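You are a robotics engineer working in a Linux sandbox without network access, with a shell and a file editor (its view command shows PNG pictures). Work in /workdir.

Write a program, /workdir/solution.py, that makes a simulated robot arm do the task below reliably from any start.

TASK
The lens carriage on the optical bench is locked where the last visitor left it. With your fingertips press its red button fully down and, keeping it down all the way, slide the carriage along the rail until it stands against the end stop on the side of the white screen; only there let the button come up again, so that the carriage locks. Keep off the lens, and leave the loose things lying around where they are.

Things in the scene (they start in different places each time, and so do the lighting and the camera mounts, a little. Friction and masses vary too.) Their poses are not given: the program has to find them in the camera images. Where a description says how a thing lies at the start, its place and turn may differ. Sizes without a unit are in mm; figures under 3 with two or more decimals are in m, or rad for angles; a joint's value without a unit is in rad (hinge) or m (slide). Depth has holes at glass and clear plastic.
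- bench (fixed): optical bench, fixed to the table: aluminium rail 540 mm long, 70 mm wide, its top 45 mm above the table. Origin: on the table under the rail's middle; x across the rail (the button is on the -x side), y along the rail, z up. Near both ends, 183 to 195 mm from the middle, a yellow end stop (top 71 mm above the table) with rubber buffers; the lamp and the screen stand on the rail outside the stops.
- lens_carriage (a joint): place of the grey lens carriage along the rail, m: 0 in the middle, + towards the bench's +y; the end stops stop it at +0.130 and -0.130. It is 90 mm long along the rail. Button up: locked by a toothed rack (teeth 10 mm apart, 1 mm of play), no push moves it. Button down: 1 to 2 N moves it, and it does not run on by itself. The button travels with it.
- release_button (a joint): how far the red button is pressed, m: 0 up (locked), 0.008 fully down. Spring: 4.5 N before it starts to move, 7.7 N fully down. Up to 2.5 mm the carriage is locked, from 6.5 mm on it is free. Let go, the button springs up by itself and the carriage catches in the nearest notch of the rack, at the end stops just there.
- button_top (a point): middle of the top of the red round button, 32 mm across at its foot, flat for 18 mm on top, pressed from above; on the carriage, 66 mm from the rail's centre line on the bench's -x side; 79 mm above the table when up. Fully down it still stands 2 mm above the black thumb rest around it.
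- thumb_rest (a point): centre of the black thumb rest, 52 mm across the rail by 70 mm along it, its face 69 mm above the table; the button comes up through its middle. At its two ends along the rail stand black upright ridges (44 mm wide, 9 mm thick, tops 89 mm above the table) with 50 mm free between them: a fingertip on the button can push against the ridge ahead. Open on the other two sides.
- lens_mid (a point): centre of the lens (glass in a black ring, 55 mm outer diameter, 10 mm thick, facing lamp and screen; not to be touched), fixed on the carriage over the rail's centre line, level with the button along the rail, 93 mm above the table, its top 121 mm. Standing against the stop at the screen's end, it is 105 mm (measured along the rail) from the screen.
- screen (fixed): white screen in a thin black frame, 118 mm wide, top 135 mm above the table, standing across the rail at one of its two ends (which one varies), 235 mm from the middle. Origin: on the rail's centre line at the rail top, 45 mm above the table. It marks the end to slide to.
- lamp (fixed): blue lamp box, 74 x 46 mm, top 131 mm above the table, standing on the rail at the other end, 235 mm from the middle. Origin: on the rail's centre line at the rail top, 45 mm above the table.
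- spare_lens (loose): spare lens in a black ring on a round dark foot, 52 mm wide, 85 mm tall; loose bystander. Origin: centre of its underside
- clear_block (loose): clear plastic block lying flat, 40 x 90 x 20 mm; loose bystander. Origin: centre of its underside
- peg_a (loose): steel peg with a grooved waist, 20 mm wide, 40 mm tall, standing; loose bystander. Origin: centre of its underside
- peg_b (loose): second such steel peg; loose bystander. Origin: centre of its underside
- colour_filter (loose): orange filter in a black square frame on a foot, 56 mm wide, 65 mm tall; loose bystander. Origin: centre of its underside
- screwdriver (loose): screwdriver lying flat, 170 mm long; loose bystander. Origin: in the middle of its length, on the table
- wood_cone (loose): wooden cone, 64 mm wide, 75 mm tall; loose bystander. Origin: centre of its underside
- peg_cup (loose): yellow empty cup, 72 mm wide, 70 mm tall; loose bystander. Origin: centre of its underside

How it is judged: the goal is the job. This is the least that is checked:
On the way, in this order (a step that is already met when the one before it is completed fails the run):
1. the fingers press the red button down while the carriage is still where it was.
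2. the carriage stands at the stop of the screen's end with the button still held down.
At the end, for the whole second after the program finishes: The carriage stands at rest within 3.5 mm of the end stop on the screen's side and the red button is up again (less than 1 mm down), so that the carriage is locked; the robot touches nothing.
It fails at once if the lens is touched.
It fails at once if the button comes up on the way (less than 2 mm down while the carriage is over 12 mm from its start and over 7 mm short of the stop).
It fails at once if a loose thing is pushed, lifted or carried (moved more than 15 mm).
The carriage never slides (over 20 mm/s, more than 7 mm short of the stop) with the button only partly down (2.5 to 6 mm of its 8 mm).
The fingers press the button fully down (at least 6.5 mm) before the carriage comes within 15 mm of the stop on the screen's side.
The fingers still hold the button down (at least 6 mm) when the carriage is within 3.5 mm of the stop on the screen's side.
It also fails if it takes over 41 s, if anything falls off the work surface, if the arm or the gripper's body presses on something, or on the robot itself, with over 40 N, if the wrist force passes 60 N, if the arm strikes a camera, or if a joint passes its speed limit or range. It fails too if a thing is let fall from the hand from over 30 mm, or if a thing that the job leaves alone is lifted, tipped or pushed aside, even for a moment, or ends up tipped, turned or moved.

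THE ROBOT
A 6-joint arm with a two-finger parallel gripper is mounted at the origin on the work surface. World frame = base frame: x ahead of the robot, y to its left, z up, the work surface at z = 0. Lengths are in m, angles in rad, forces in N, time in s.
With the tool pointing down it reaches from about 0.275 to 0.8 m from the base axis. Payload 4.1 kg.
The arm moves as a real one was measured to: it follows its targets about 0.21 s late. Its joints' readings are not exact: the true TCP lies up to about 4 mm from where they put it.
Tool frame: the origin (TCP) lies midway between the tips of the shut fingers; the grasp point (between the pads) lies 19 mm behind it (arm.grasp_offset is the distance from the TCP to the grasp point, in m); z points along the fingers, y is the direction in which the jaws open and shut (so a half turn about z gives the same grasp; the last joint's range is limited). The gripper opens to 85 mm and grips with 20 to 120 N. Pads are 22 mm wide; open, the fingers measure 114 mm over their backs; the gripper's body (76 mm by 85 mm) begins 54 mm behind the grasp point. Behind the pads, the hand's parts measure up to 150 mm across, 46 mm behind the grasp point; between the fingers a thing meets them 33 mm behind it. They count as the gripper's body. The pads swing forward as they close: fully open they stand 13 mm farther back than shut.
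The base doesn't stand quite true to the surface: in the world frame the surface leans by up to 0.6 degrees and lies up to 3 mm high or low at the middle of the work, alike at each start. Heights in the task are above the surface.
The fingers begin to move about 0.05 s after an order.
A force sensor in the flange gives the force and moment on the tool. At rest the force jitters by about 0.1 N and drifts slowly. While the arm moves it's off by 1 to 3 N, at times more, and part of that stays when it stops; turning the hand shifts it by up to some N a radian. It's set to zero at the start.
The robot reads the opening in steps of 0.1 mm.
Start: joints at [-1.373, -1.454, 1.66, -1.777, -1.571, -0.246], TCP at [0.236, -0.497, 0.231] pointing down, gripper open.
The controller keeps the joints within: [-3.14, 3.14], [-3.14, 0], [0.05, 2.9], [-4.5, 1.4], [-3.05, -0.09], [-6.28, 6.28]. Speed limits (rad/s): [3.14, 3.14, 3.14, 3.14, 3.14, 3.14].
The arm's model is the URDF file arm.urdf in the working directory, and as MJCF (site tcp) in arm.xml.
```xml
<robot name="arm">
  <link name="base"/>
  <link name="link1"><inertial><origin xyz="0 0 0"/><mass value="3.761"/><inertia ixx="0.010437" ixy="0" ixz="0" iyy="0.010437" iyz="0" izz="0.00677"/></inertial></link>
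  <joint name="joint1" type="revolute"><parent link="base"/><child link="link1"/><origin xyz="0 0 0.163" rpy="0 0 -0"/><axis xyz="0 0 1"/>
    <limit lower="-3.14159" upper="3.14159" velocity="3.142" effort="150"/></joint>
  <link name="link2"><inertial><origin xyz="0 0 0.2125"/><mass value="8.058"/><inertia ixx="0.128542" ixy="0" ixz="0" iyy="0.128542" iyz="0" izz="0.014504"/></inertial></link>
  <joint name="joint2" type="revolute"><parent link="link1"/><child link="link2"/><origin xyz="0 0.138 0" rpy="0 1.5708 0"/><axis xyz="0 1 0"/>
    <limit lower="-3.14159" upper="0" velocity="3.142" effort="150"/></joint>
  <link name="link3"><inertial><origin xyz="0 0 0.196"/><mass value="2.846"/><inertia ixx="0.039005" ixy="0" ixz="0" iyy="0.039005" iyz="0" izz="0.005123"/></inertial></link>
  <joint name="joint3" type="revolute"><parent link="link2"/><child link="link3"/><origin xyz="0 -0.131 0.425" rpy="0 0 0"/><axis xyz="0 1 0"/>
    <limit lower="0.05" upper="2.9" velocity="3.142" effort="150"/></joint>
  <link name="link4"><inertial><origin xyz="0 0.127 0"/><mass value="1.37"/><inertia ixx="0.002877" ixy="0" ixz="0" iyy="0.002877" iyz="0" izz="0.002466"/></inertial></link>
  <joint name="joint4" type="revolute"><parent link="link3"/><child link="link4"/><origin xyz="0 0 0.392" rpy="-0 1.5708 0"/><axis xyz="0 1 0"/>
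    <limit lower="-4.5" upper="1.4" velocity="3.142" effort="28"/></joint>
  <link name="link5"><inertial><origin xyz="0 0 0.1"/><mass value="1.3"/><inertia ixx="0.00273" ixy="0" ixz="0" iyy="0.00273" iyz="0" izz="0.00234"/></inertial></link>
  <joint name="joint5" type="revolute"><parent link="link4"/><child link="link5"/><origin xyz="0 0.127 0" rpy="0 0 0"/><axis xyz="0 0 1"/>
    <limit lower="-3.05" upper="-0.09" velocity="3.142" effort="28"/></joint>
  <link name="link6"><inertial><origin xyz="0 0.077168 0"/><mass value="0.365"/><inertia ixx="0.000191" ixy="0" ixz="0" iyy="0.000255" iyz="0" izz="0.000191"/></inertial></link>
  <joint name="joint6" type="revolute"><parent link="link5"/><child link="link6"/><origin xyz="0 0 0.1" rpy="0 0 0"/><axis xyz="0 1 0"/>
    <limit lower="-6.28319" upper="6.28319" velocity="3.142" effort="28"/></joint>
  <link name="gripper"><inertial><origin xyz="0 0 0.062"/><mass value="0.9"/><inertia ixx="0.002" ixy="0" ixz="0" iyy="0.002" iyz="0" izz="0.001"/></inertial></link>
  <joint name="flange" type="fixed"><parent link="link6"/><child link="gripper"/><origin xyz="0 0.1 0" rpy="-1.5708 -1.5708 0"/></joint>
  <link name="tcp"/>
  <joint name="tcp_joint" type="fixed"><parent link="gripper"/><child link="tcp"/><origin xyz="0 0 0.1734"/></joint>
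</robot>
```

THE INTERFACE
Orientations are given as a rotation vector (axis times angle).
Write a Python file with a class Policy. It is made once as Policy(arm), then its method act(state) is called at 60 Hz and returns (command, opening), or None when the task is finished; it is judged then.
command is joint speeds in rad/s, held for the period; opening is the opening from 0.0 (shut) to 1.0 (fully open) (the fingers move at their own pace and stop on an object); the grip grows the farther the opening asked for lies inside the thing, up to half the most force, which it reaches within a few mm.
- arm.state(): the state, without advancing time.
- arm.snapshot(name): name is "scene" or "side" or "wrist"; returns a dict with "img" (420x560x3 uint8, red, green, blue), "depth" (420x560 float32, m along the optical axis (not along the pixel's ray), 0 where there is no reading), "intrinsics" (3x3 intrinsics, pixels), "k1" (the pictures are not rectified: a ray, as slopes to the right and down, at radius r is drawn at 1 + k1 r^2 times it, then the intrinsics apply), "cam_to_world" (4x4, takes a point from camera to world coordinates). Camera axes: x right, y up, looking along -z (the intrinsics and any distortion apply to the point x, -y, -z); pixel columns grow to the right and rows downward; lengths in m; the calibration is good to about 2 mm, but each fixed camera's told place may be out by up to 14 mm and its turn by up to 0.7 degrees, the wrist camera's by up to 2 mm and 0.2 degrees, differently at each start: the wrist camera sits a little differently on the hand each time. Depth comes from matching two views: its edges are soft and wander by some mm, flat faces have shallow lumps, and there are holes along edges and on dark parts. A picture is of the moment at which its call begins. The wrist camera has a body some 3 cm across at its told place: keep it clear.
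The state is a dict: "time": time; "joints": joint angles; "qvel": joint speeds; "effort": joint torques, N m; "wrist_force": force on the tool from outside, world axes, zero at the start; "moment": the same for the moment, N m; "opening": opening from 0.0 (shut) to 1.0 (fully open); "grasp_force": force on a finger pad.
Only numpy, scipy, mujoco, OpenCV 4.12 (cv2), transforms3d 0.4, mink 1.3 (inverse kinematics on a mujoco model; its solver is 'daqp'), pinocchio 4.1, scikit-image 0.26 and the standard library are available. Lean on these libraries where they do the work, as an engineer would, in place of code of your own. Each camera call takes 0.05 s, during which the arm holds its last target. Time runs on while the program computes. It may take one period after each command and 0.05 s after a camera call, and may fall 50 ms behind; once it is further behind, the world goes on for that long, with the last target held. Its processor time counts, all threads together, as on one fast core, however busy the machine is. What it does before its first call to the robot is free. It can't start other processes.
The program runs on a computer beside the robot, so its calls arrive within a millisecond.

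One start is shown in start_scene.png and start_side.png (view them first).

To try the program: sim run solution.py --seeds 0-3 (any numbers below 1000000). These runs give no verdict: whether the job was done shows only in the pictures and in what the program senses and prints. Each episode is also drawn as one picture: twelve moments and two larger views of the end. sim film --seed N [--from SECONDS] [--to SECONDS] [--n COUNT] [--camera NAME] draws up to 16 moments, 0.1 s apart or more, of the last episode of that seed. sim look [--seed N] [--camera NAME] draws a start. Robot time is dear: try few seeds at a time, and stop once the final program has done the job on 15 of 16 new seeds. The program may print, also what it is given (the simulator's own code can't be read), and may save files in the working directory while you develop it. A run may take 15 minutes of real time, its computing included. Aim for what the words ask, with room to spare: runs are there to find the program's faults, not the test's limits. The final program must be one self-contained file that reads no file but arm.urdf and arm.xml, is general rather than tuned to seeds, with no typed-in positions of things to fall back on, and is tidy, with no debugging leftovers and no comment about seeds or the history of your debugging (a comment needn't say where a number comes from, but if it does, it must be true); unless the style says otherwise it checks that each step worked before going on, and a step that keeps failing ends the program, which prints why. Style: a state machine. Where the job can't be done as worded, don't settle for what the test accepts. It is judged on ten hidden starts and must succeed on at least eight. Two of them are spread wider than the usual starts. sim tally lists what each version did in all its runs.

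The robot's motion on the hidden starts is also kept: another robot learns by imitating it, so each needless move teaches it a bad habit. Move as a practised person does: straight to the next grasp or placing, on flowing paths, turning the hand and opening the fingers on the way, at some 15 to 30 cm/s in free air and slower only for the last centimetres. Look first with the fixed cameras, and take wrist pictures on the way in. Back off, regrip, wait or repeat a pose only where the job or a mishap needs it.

View /workdir/start_scene.png

View /workdir/start_side.png

```bash
cd /workdir; ls -la; cat arm.xml; sim --help; sim run --help; nproc
```

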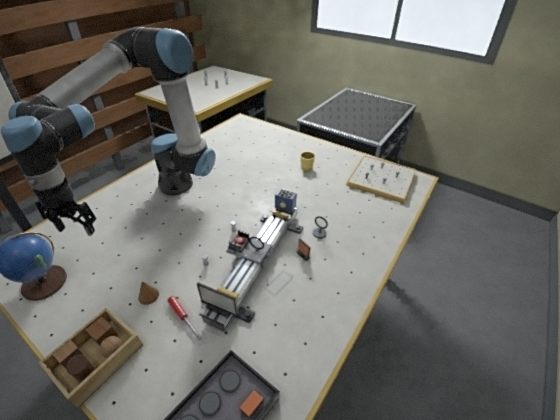

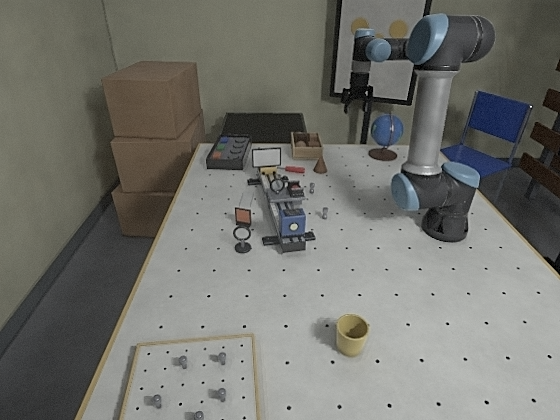

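```text
total 672
drwxr-xr-x  3 agent agent   4096 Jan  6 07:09 .
drwxr-xr-x 23 root  root    4096 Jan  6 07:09 ..
-rw-r--r--  1 agent agent   2853 Jan  1  1970 arm.urdf
-rw-r--r--  1 agent agent   1908 Jan  1  1970 arm.xml
drwxr-xr-x  2 agent agent   4096 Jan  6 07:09 pics
-rw-r--r--  1 agent agent 331194 Jan  1  1970 start_scene.png
-rw-r--r--  1 agent agent 332819 Jan  1  1970 start_side.png
<mujoco model="arm">
  <compiler angle="radian" eulerseq="XYZ"/>
  <worldbody>
    <body name="link1" pos="0 0 0.163" euler="0 0 -0">
      <joint name="joint1" axis="0 0 1" range="-3.14159 3.14159" armature="2.92"/>
      <inertial pos="0 0 0" mass="3.761" fullinertia="0.010437 0.010437 0.00677 0 0 0"/>
      <body name="link2" pos="0 0.138 0" euler="0 1.5708 0">
        <joint name="joint2" axis="0 1 0" range="-3.14159 0" armature="2.92"/>
        <inertial pos="0 0 0.2125" mass="8.058" fullinertia="0.128542 0.128542 0.014504 0 0 0"/>
        <body name="link3" pos="0 -0.131 0.425" euler="0 0 0">
          <joint name="joint3" axis="0 1 0" range="0.05 2.9" armature="2.59"/>
          <inertial pos="0 0 0.196" mass="2.846" fullinertia="0.039005 0.039005 0.005123 0 0 0"/>
          <body name="link4" pos="0 0 0.392" euler="-0 1.5708 0">
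            <joint name="joint4" axis="0 1 0" range="-4.5 1.4" armature="0.302"/>
            <inertial pos="0 0.127 0" mass="1.37" fullinertia="0.002877 0.002877 0.002466 0 0 0"/>
            <body name="link5" pos="0 0.127 0" euler="0 0 0">
              <joint name="joint5" axis="0 0 1" range="-3.05 -0.09" armature="0.297"/>
              <inertial pos="0 0 0.1" mass="1.3" fullinertia="0.00273 0.00273 0.00234 0 0 0"/>
              <body name="link6" pos="0 0 0.1" euler="0 0 0">
                <joint name="joint6" axis="0 1 0" range="-6.28319 6.28319" armature="0.292"/>
                <inertial pos="0 0.077168 0" mass="0.365" fullinertia="0.000191 0.000255 0.000191 0 0 0"/>
                <body name="gripper" pos="0 0.1 0" euler="-1.5708 -1.5708 0">
                  <inertial pos="0 0 0.062" mass="0.9" diaginertia="0.002 0.002 0.001"/>
                  <site name="tcp" pos="0 0 0.1734"/>
                </body>
              </body>
            </body>
          </body>
        </body>
      </body>
    </body>
  </worldbody>
</mujoco>usage: sim [-h] {run,look,film,tally} ...

positional arguments:
  {run,look,film,tally}

options:
  -h, --help            show this help message and exit
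usage: sim run [-h] [--seeds SEEDS] [--film] program

positional arguments:
  program

options:
  -h, --help     show this help message and exit
  --seeds SEEDS
  --film
4
```

```bash
cd /workdir; mkdir -p data; cat > cap.py <<'E'
import numpy as np, pickle, os, time
class Policy:
    def __init__(s, arm):
        s.arm=arm
    def act(s, st):
        d={n:s.arm.snapshot(n) for n in ('scene','side','wrist')}
        d['state']=st
        k=len(os.listdir('data'))
        pickle.dump(d,open(f'data/s{k}.pkl','wb'))
        print(k, st, [x for x in dir(s.arm) if x[0]!='_'], s.arm.grasp_offset)
        for n in ('scene','side','wrist'): print(n,d[n]['intrinsics'],d[n]['k1'],d[n]['cam_to_world'])
        return None
E
sim run cap.py --seeds 0-7 | head -120; ls data pics; sim look --help; sim film --help
```

```text
seed 0: ran (1.45 s)
  peaks (forces smoothed over 0.04 s; joint_speed as a share of its limit): {'wrist_N': 0.02, 'joint_speed': 0.0}
  printed:
    0 {'time': 0.0, 'joints': array([-1.3731  , -1.4535  ,  1.660008, -1.777296, -1.5708  , -0.246108]), 'qvel': array([ 7.42554290e-04, -4.99207194e-04, -1.69837493e-03, -8.59848012e-04,
           -1.35165816e-03,  5.48189688e-05]), 'effort': array([-3.74621229e-02, -2.77856086e+01, -2.27298901e+01, -2.53829211e+00,
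            3.20928351e-03,  3.45782309e-03]), 'wrist_force': array([0., 0., 0.]), 'moment': array([-2.96223688e-05, -4.16796192e-04,  2.52124351e-04]), 'grasp_force': 0.0, 'opening': 0.9998360655737705} ['Unreachable', 'grasp_offset', 'snapshot', 'state'] 0.0187
    scene [[314.36496152   0.         278.95711413]
     [  0.         314.36496152 213.33188811]
     [  0.           0.           1.        ]] -0.0638855120033258 [[ 0.83862928 -0.36550874  0.40386172  1.00942447]
     [ 0.54470073  0.56079203 -0.62354905 -0.70841859]
     [ 0.00143019  0.74291026  0.66938949  0.86654857]
     [ 0.          0.          0.          1.        ]]
    side [[360.36934326   0.         284.33422227]
     [  0.         360.36934326 210.81209239]
     [  0.           0.           1.        ]] -0.03102121227775965 [[-9.99697425e-01  2.01080788e-02  1.41677024e-02  5.70527160e-01]
     [ 8.18409221e-04 -5.48462033e-01  8.36175058e-01  9.61312119e-01]
     [ 2.45843208e-02  8.35933648e-01  5.48279626e-01  7.01063435e-01]
     [ 0.00000000e+00  0.00000000e+00  0.00000000e+00  1.00000000e+00]]
    wrist [[290.77452979   0.         281.35310775]
     [  0.         290.77452979 207.40386234]
     [  0.           0.           1.        ]] -0.02931861704198651 [[-9.03096375e-01  4.09812809e-01  1.28337055e-01  2.63704122e-01]
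     [-4.29437757e-01 -8.62095441e-01 -2.69025397e-01 -5.67709052e-01]
     [ 3.88736074e-04 -2.98068637e-01  9.54544361e-01  3.75097429e-01]
     [ 0.00000000e+00  0.00000000e+00  0.00000000e+00  1.00000000e+00]]
seed 1: ran (1.45 s)
  peaks (forces smoothed over 0.04 s; joint_speed as a share of its limit): {'wrist_N': 0.02, 'joint_speed': 0.0}
  printed:
    1 {'time': 0.0, 'joints': array([-1.3731  , -1.4535  ,  1.659996, -1.777308, -1.5708  , -0.246096]), 'qvel': array([-0.00029756,  0.000234  , -0.00147654, -0.00029646,  0.00154266,
            0.0013672 ]), 'effort': array([-3.55801043e-02, -2.77969891e+01, -2.27255947e+01, -2.53700325e+00,
            1.27996312e-02,  8.06825383e-03]), 'wrist_force': array([0., 0., 0.]), 'moment': array([0.0048309 , 0.00322042, 0.00182034]), 'grasp_force': 0.0, 'opening': 0.9998360655737705} ['Unreachable', 'grasp_offset', 'snapshot', 'state'] 0.0187
    scene [[314.36496152   0.         278.95711413]
     [  0.         314.36496152 213.33188811]
     [  0.           0.           1.        ]] -0.0638855120033258 [[ 0.84204192 -0.35460029  0.40647761  1.0155998 ]
     [ 0.53930292  0.53827105 -0.64762384 -0.72731087]
     [ 0.01085247  0.76454098  0.64448376  0.82042556]
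     [ 0.          0.          0.          1.        ]]
    side [[360.36934326   0.         284.33422227]
     [  0.         360.36934326 210.81209239]
     [  0.           0.           1.        ]] -0.03102121227775965 [[-0.99940327 -0.02906841  0.01865817  0.57034346]
     [ 0.03159602 -0.55107765  0.83385557  0.97474767]
     [-0.01395676  0.83394751  0.55166726  0.7164975 ]
     [ 0.          0.          0.          1.        ]]
    wrist [[290.77452979   0.         281.35310775]
     [  0.         290.77452979 207.40386234]
     [  0.           0.           1.        ]] -0.02931861704198651 [[-9.03096375e-01  4.09812809e-01  1.28337055e-01  2.63701880e-01]
     [-4.29437757e-01 -8.62095441e-01 -2.69025397e-01 -5.67709837e-01]
     [ 3.88736074e-04 -2.98068637e-01  9.54544361e-01  3.75097182e-01]
     [ 0.00000000e+00  0.00000000e+00  0.00000000e+00  1.00000000e+00]]
seed 2: ran (1.45 s)
  peaks (forces smoothed over 0.04 s; joint_speed as a share of its limit): {'wrist_N': 0.02, 'joint_speed': 0.0}
  printed:
    3 {'time': 0.0, 'joints': array([-1.3731  , -1.4535  ,  1.660008, -1.777296, -1.5708  , -0.246096]), 'qvel': array([-0.00048513, -0.00070508,  0.00076434,  0.00030882,  0.00081385,
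           -0.00105115]), 'effort': array([-3.74309453e-02, -2.78046393e+01, -2.27302293e+01, -2.53846512e+00,
            3.99677971e-03, -6.26528213e-03]), 'wrist_force': array([0., 0., 0.]), 'moment': array([-7.41598707e-05,  7.01824934e-04,  5.29241587e-04]), 'grasp_force': 0.0, 'opening': 0.9998360655737705} ['Unreachable', 'grasp_offset', 'snapshot', 'state'] 0.0187
    scene [[314.36496152   0.         278.95711413]
     [  0.         314.36496152 213.33188811]
     [  0.           0.           1.        ]] -0.0638855120033258 [[ 0.83655573 -0.35877969  0.41406719  1.02613123]
     [ 0.54769614  0.56730695 -0.61497297 -0.69572705]
     [-0.01426338  0.74124217  0.67108614  0.8444081 ]
     [ 0.          0.          0.          1.        ]]
    side [[360.36934326   0.         284.33422227]
     [  0.         360.36934326 210.81209239]
     [  0.           0.           1.        ]] -0.03102121227775965 [[-9.99961279e-01  5.26275704e-03 -7.05287947e-03  5.68869881e-01]
     [-8.79144553e-03 -5.62140549e-01  8.26994990e-01  9.83514337e-01]
     [ 3.87564171e-04  8.27024974e-01  5.62165049e-01  7.39706986e-01]
     [ 0.00000000e+00  0.00000000e+00  0.00000000e+00  1.00000000e+00]]
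    wrist [[290.77452979   0.         281.35310775]
     [  0.         290.77452979 207.40386234]
     [  0.           0.           1.        ]] -0.02931861704198651 [[-9.03096375e-01  4.09812809e-01  1.28337055e-01  2.63699336e-01]
     [-4.29437757e-01 -8.62095441e-01 -2.69025397e-01 -5.67712537e-01]
     [ 3.88736074e-04 -2.98068637e-01  9.54544361e-01  3.75097161e-01]
     [ 0.00000000e+00  0.00000000e+00  0.00000000e+00  1.00000000e+00]]
seed 3: ran (1.45 s)
  peaks (forces smoothed over 0.04 s; joint_speed as a share of its limit): {'wrist_N': 0.02, 'joint_speed': 0.0}
  printed:
    2 {'time': 0.0, 'joints': array([-1.3731  , -1.4535  ,  1.659996, -1.777296, -1.570788, -0.246096]), 'qvel': array([-7.32826421e-04,  7.20364900e-04, -2.75354927e-05,  6.08225409e-04,
           -3.94653698e-04, -6.97933398e-04]), 'effort': array([-4.46947711e-02, -2.78174923e+01, -2.27321845e+01, -2.52872842e+00,
            8.09218932e-03, -1.25826622e-03]), 'wrist_force': array([0., 0., 0.]), 'moment': array([-0.0038031 ,  0.00059567,  0.0028992 ]), 'grasp_force': 0.0, 'opening': 0.9998360655737705} ['Unreachable', 'grasp_offset', 'snapshot', 'state'] 0.0187
    scene [[314.36496152   0.         278.95711413]
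     [  0.         314.36496152 213.33188811]
     [  0.           0.           1.        ]] -0.0638855120033258 [[ 0.83241515 -0.37172137  0.41098449  1.02796126]
     [ 0.55414317  0.56267906 -0.61344733 -0.70936835]
     [-0.00322089  0.73838709  0.67436943  0.84620431]
     [ 0.          0.          0.          1.        ]]
    side [[360.36934326   0.         284.33422227]
     [  0.         360.36934326 210.81209239]
     [  0.           0.           1.        ]] -0.03102121227775965 [[-0.99995371  0.00285868  0.00918746  0.54990278]
     [ 0.00638078 -0.51767657  0.8555526   0.99281718]
     [ 0.00720189  0.85557162  0.51763436  0.70569418]
     [ 0.          0.          0.          1.        ]]
    wrist [[290.77452979   0.         281.35310775]
     [  0.         290.77452979 207.40386234]
     [  0.           0.           1.        ]] -0.02931861704198651 [[-9.03096375e-01  4.09812809e-01  1.28337055e-01  2.63702466e-01]
     [-4.29437757e-01 -8.62095441e-01 -2.69025397e-01 -5.67709557e-01]
     [ 3.88736074e-04 -2.98068637e-01  9.54544361e-01  3.75097236e-01]
     [ 0.00000000e+00  0.00000000e+00  0.00000000e+00  1.00000000e+00]]
seed 4: ran (1.45 s)
  peaks (forces smoothed over 0.04 s; joint_speed as a share of its limit): {'wrist_N': 0.02, 'joint_speed': 0.0}
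  printed:
    7 {'time': 0.0, 'joints': array([-1.3731  , -1.4535  ,  1.659996, -1.777296, -1.5708  , -0.246096]), 'qvel': array([-0.00017397,  0.00032503, -0.00061996, -0.00090524, -0.00079173,
            0.0004126 ]), 'effort': array([-3.89444879e-02, -2.78113730e+01, -2.27322234e+01, -2.53502346e+00,
           -3.76473630e-03, -4.76289123e-03]), 'wrist_force': array([0., 0., 0.]), 'moment': array([ 0.00067464, -0.0012618 ,  0.00590462]), 'grasp_force': 0.0, 'opening': 0.9998360655737705} ['Unreachable', 'grasp_offset', 'snapshot', 'state'] 0.0187
    scene [[314.36496152   0.         278.95711413]
     [  0.         314.36496152 213.33188811]
     [  0.           0.           1.        ]] -0.0638855120033258 [[ 0.82544888 -0.3625199   0.43268172  1.02468897]
     [ 0.56434732  0.54642236 -0.61881719 -0.6867365 ]
     [-0.01209342  0.75498472  0.65563086  0.85278987]
     [ 0.          0.          0.          1.        ]]
    side [[360.36934326   0.         284.33422227]
     [  0.         360.36934326 210.81209239]
     [  0.           0.           1.        ]] -0.03102121227775965 [[-0.99881012 -0.01678716  0.04578797  0.58563221]
     [ 0.04730557 -0.56172533  0.82597024  0.94479123]
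     [ 0.01185457  0.82715346  0.56185107  0.73111742]
     [ 0.          0.          0.          1.        ]]
    wrist [[290.77452979   0.         281.35310775]
     [  0.         290.77452979 207.40386234]
     [  0.           0.           1.        ]] -0.02931861704198651 [[-9.03096375e-01  4.09812809e-01  1.28337055e-01  2.63701897e-01]
     [-4.29437757e-01 -8.62095441e-01 -2.69025397e-01 -5.67709547e-01]
     [ 3.88736074e-04 -2.98068637e-01  9.54544361e-01  3.75097142e-01]
     [ 0.00000000e+00  0.00000000e+00  0.00000000e+00  1.00000000e+00]]
data:
s0.pkl
s1.pkl
s2.pkl
s3.pkl
s4.pkl
s5.pkl
s6.pkl
s7.pkl

pics:
usage: sim look [-h] [--seed SEED] [--camera CAMERA]

options:
  -h, --help       show this help message and exit
  --seed SEED
  --camera CAMERA
usage: sim film [-h] [--seed SEED] [--from START] [--to STOP] [--n N]
                [--camera CAMERA]

options:
  -h, --help       show this help message and exit
  --seed SEED
  --from START
  --to STOP
  --n N
  --camera CAMERA
```

```bash
cd /workdir; cat > vis.py <<'E'
import pickle,cv2,numpy as np
def cloud(s):
    K=s['intrinsics'];v,u=np.mgrid[:420,:560]
    xd=(u-K[0,2])/K[0,0];yd=(v-K[1,2])/K[1,1];x,y=xd,yd
    for _ in range(6):
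        f=1+s['k1']*(x*x+y*y);x=xd/f;y=yd/f
    d=s['depth'];P=np.stack([x*d,-y*d,-d],-1);T=s['cam_to_world']
    return P@T[:3,:3].T+T[:3,3]
if __name__=='__main__':
  D=[pickle.load(open(f'data/s{k}.pkl','rb')) for k in range(8)]
  for n,sl in (('scene',np.s_[130:380,130:410]),('side',np.s_[100:300,160:400])):
    ims=[cv2.resize(d[n]['img'][sl],None,fx=2,fy=2,interpolation=cv2.INTER_CUBIC) for d in D]
    cv2.imwrite(f'pics/m_{n}.png',np.vstack([np.hstack(ims[:4]),np.hstack(ims[4:])])[...,::-1])
  ims=[]
  for d in D[:2]:
    row=[]
    for n in ('scene','side','wrist'):
      z=cloud(d[n])[...,2];c=cv2.applyColorMap(np.clip((z+.02)/.17*255,0,255).astype('u1'),cv2.COLORMAP_TURBO);c[d[n]['depth']==0]=0
      row.append(c)
    row.append(d['wrist']['img'][...,::-1])
    ims.append(np.hstack(row))
  cv2.imwrite('pics/m_d.png',np.vstack(ims))
E
python3 vis.py
```

View /workdir/pics/m_scene.png

View /workdir/pics/m_side.png

View /workdir/pics/m_d.png

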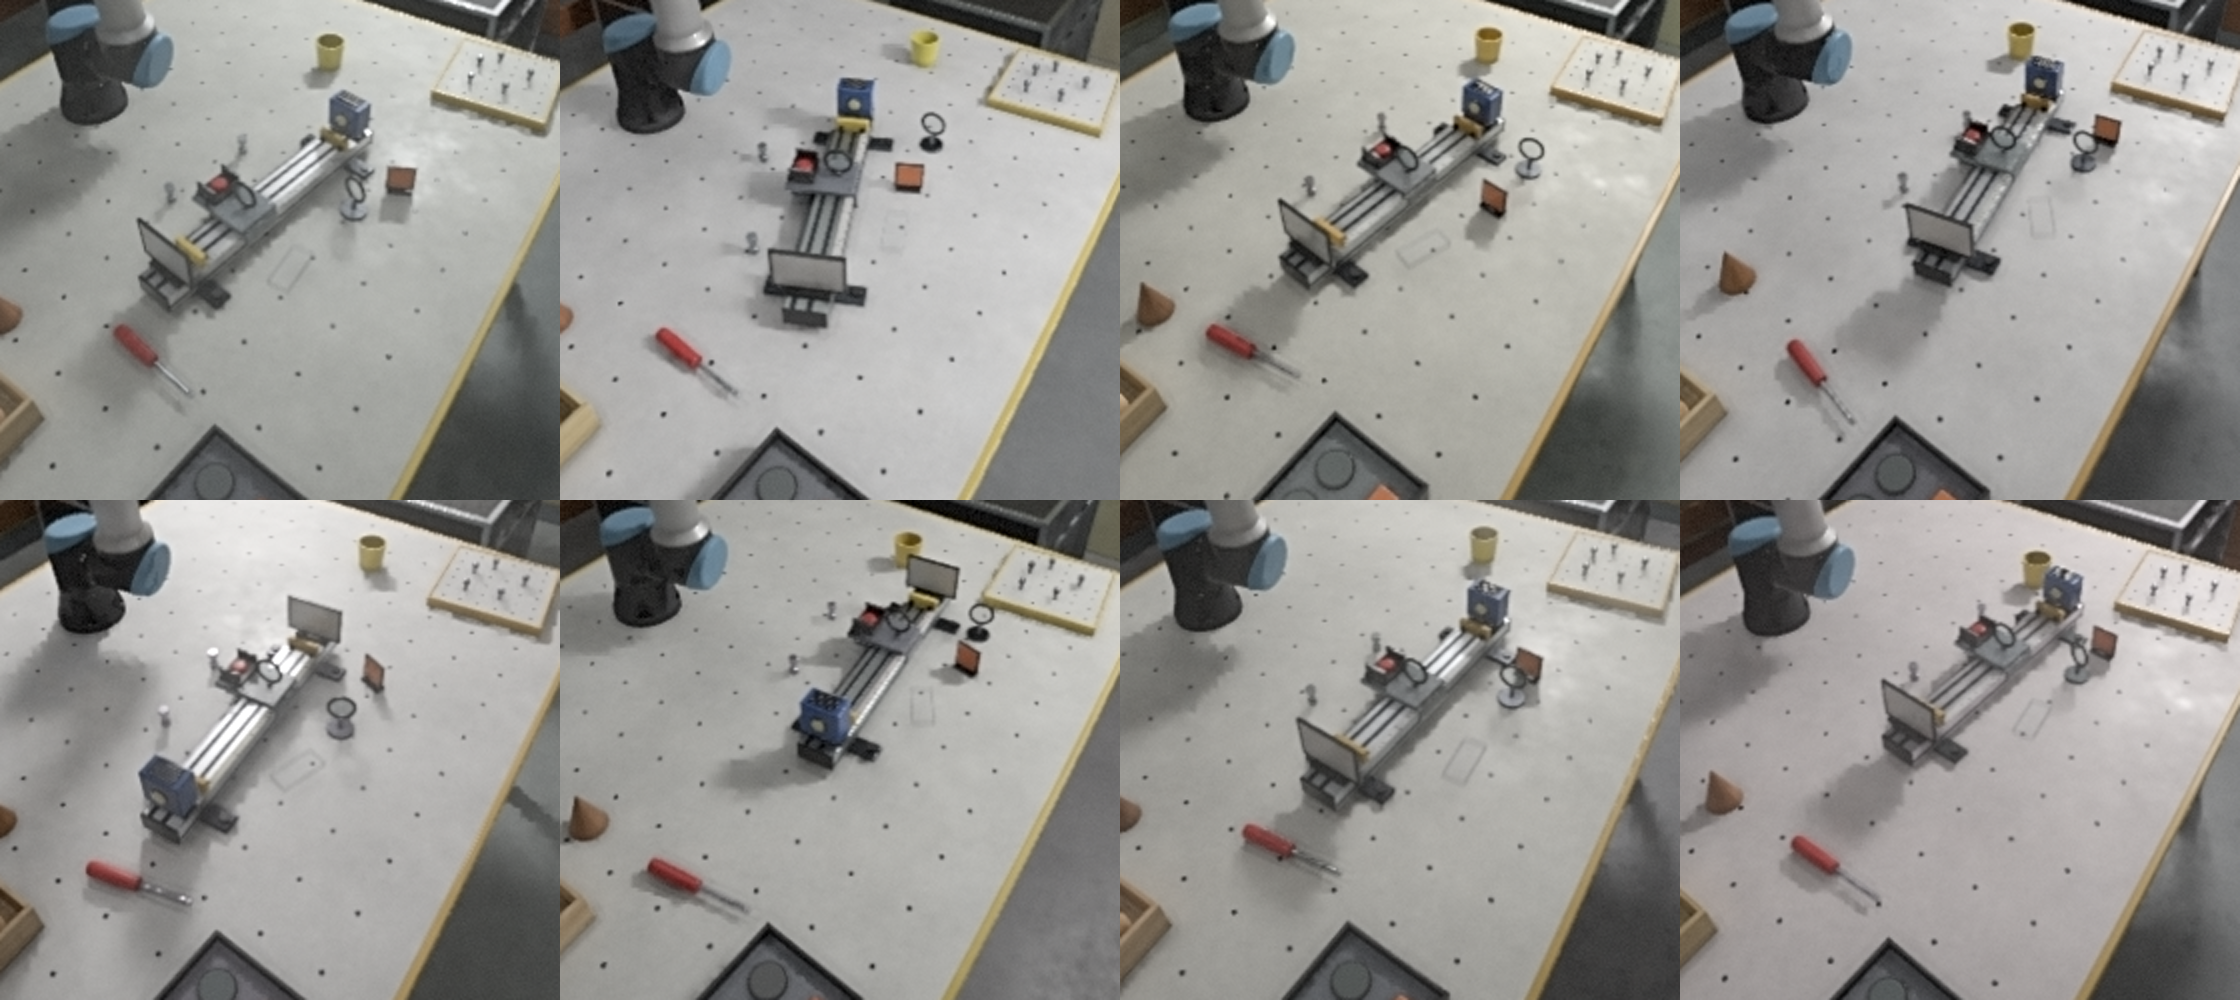

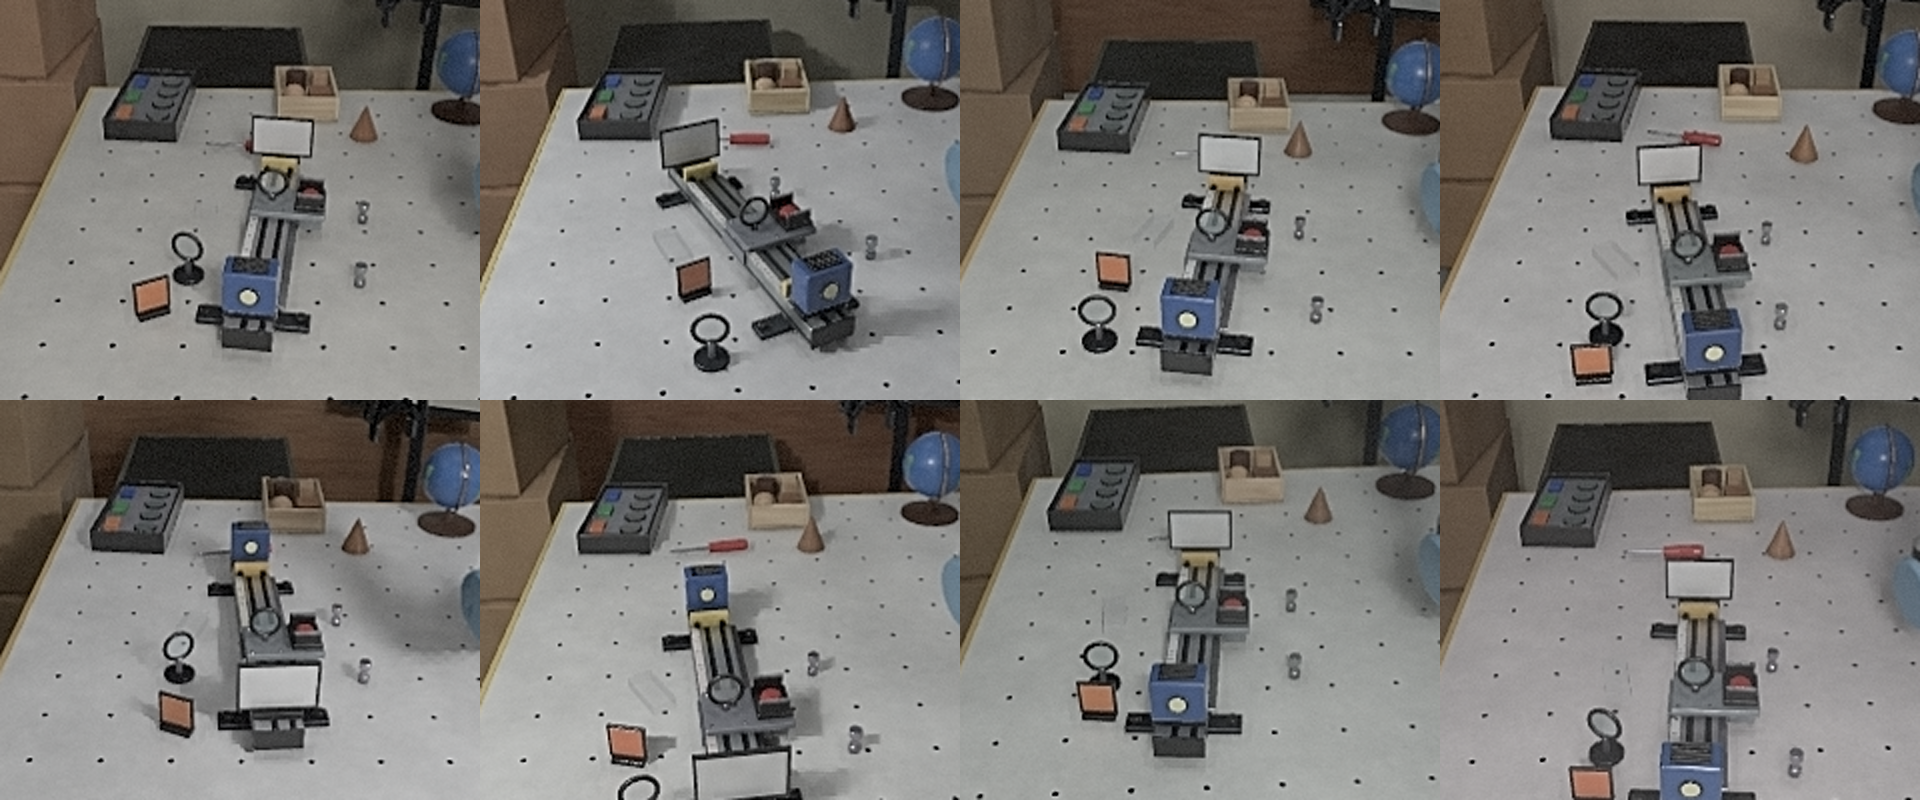

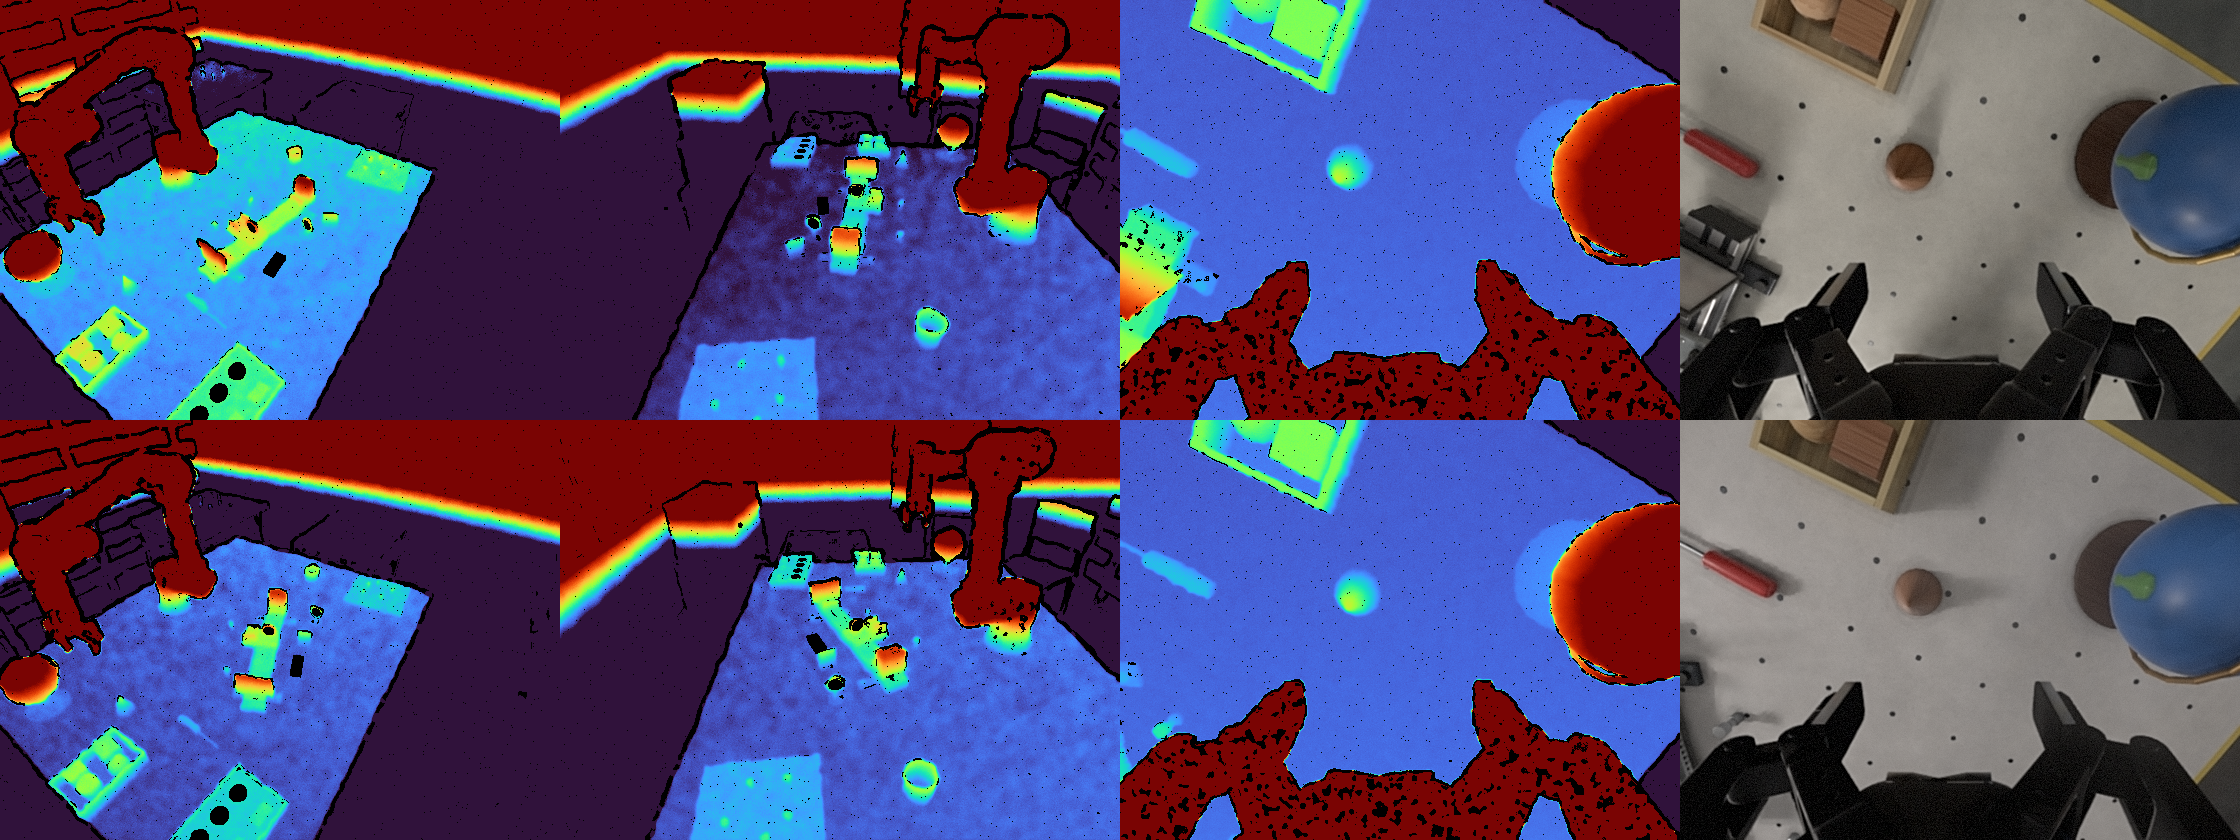

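```bash
cd /workdir; cat > t1.py <<'E'
import pickle,cv2,numpy as np
from vis import cloud
rows=[]
for k in range(4):
  d=pickle.load(open(f'data/s{k}.pkl','rb'));row=[]
  for n in ('scene','side'):
    s=d[n];P=cloud(s).reshape(-1,3);C=s['img'].reshape(-1,3);ok=(s['depth'].ravel()>0)&(P[:,0]>.2)&(P[:,0]<.85)&(abs(P[:,1])<.45)
    P=P[ok];C=C[ok];A=np.c_[P[:,:2]-[.5,0],np.ones(len(P))];m=abs(P[:,2]-np.median(P[:,2]))<.03
    for t in (.012,.007,.005,.004):
      c=np.linalg.lstsq(A[m],P[m,2],rcond=None)[0];h=P[:,2]-A@c;m=abs(h)<t
    print(k,n,c.round(4),h[m].std())
    hsv=cv2.cvtColor(C[None],cv2.COLOR_RGB2HSV)[0]
    r=((hsv[:,0]<8)|(hsv[:,0]>170))&(hsv[:,1]>100)&(h>.055)&(h<.1)
    print('  red',r.sum(),np.median(P[r],0).round(4),np.median(h[r]).round(4),np.median(hsv[r],0))
    r=(hsv[:,0]>100)&(hsv[:,0]<125)&(hsv[:,1]>80)&(h>.055)&(h<.14)&(P[:,0]>.3)
    print('  blue',r.sum(),np.median(P[r],0).round(4),np.median(hsv[r],0))
    for mode in (0,1):
      im=np.zeros((600,434,3),'u1');o=np.argsort(h)
      col=C[:,::-1] if mode else cv2.applyColorMap(np.clip(h/.14*255,0,255).astype('u1')[None],cv2.COLORMAP_TURBO)[0]
      for i in o:
        if h[i]>.015 and h[i]<.2: cv2.circle(im,(int((P[i,0]-.2)/.0015),int((.45-P[i,1])/.0015)),1,tuple(int(x) for x in col[i]),-1)
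      row.append(im)
  rows.append(np.hstack(row))
cv2.imwrite('pics/top.png',np.vstack(rows[:3]))
E
python3 t1.py
```

View /workdir/pics/top.png

```text
0 scene [-0.0104  0.011   0.0187] 0.0019696504023513357
  red 0 [nan nan nan] nan [nan nan nan]
  blue 0 [nan nan nan] [nan nan nan]
0 side [-0.0138  0.0068 -0.012 ] 0.0018518523879226517
  red 24 [ 0.4499 -0.1277  0.0622] 0.0742 [  2. 170.  23.]
  blue 444 [0.5561 0.1981 0.0999] [111. 101. 123.]
1 scene [ 0.0006  0.0101 -0.0005] 0.001943041418872513
  red 52 [ 0.4496 -0.01    0.0715] 0.0721 [  0.  125.   68.5]
  blue 136 [0.4452 0.1702 0.1172] [110.   99.   99.5]
1 side [-0.0067 -0.0002 -0.0023] 0.0018597703873893107
  red 47 [ 0.4554 -0.0497  0.0751] 0.0772 [  0. 142.  22.]
  blue 336 [0.4458 0.2049 0.1127] [111.  93.  84.]
2 scene [ 0.0009 -0.0001 -0.01  ] 0.001991129348955554
  red 44 [0.4711 0.0121 0.0635] 0.0736 [  1.  119.5  55.5]
  blue 44 [0.575  0.1955 0.112 ] [110.  88.  76.]
2 side [ 0.0023 -0.0082  0.0108] 0.00186177729266099
  red 17 [ 0.4712 -0.01    0.0874] 0.0765 [  0. 128.  29.]
  blue 452 [0.5654 0.2409 0.1191] [110. 102. 125.]
3 scene [-0.0014  0.0149 -0.    ] 0.0019672567798535226
  red 34 [0.4914 0.1012 0.077 ] 0.0754 [  1.  175.5  24.5]
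  blue 50 [0.5342 0.2763 0.1233] [111.5  90.5  67.5]
3 side [ 0.0078  0.0071 -0.0076] 0.0019007430074862379
  red 31 [0.5156 0.0566 0.0657] 0.0727 [  1. 139.  28.]
  blue 372 [0.5528 0.3167 0.1077] [111.  93. 112.]
numpy/_core/fromnumeric.py:3860: RuntimeWarning: Mean of empty slice.
  return _methods._mean(a, axis=axis, dtype=dtype,
numpy/_core/_methods.py:136: RuntimeWarning: invalid value encountered in divide
  ret = um.true_divide(
numpy/_core/_methods.py:144: RuntimeWarning: invalid value encountered in scalar divide
  ret = ret.dtype.type(ret / rcount)
```

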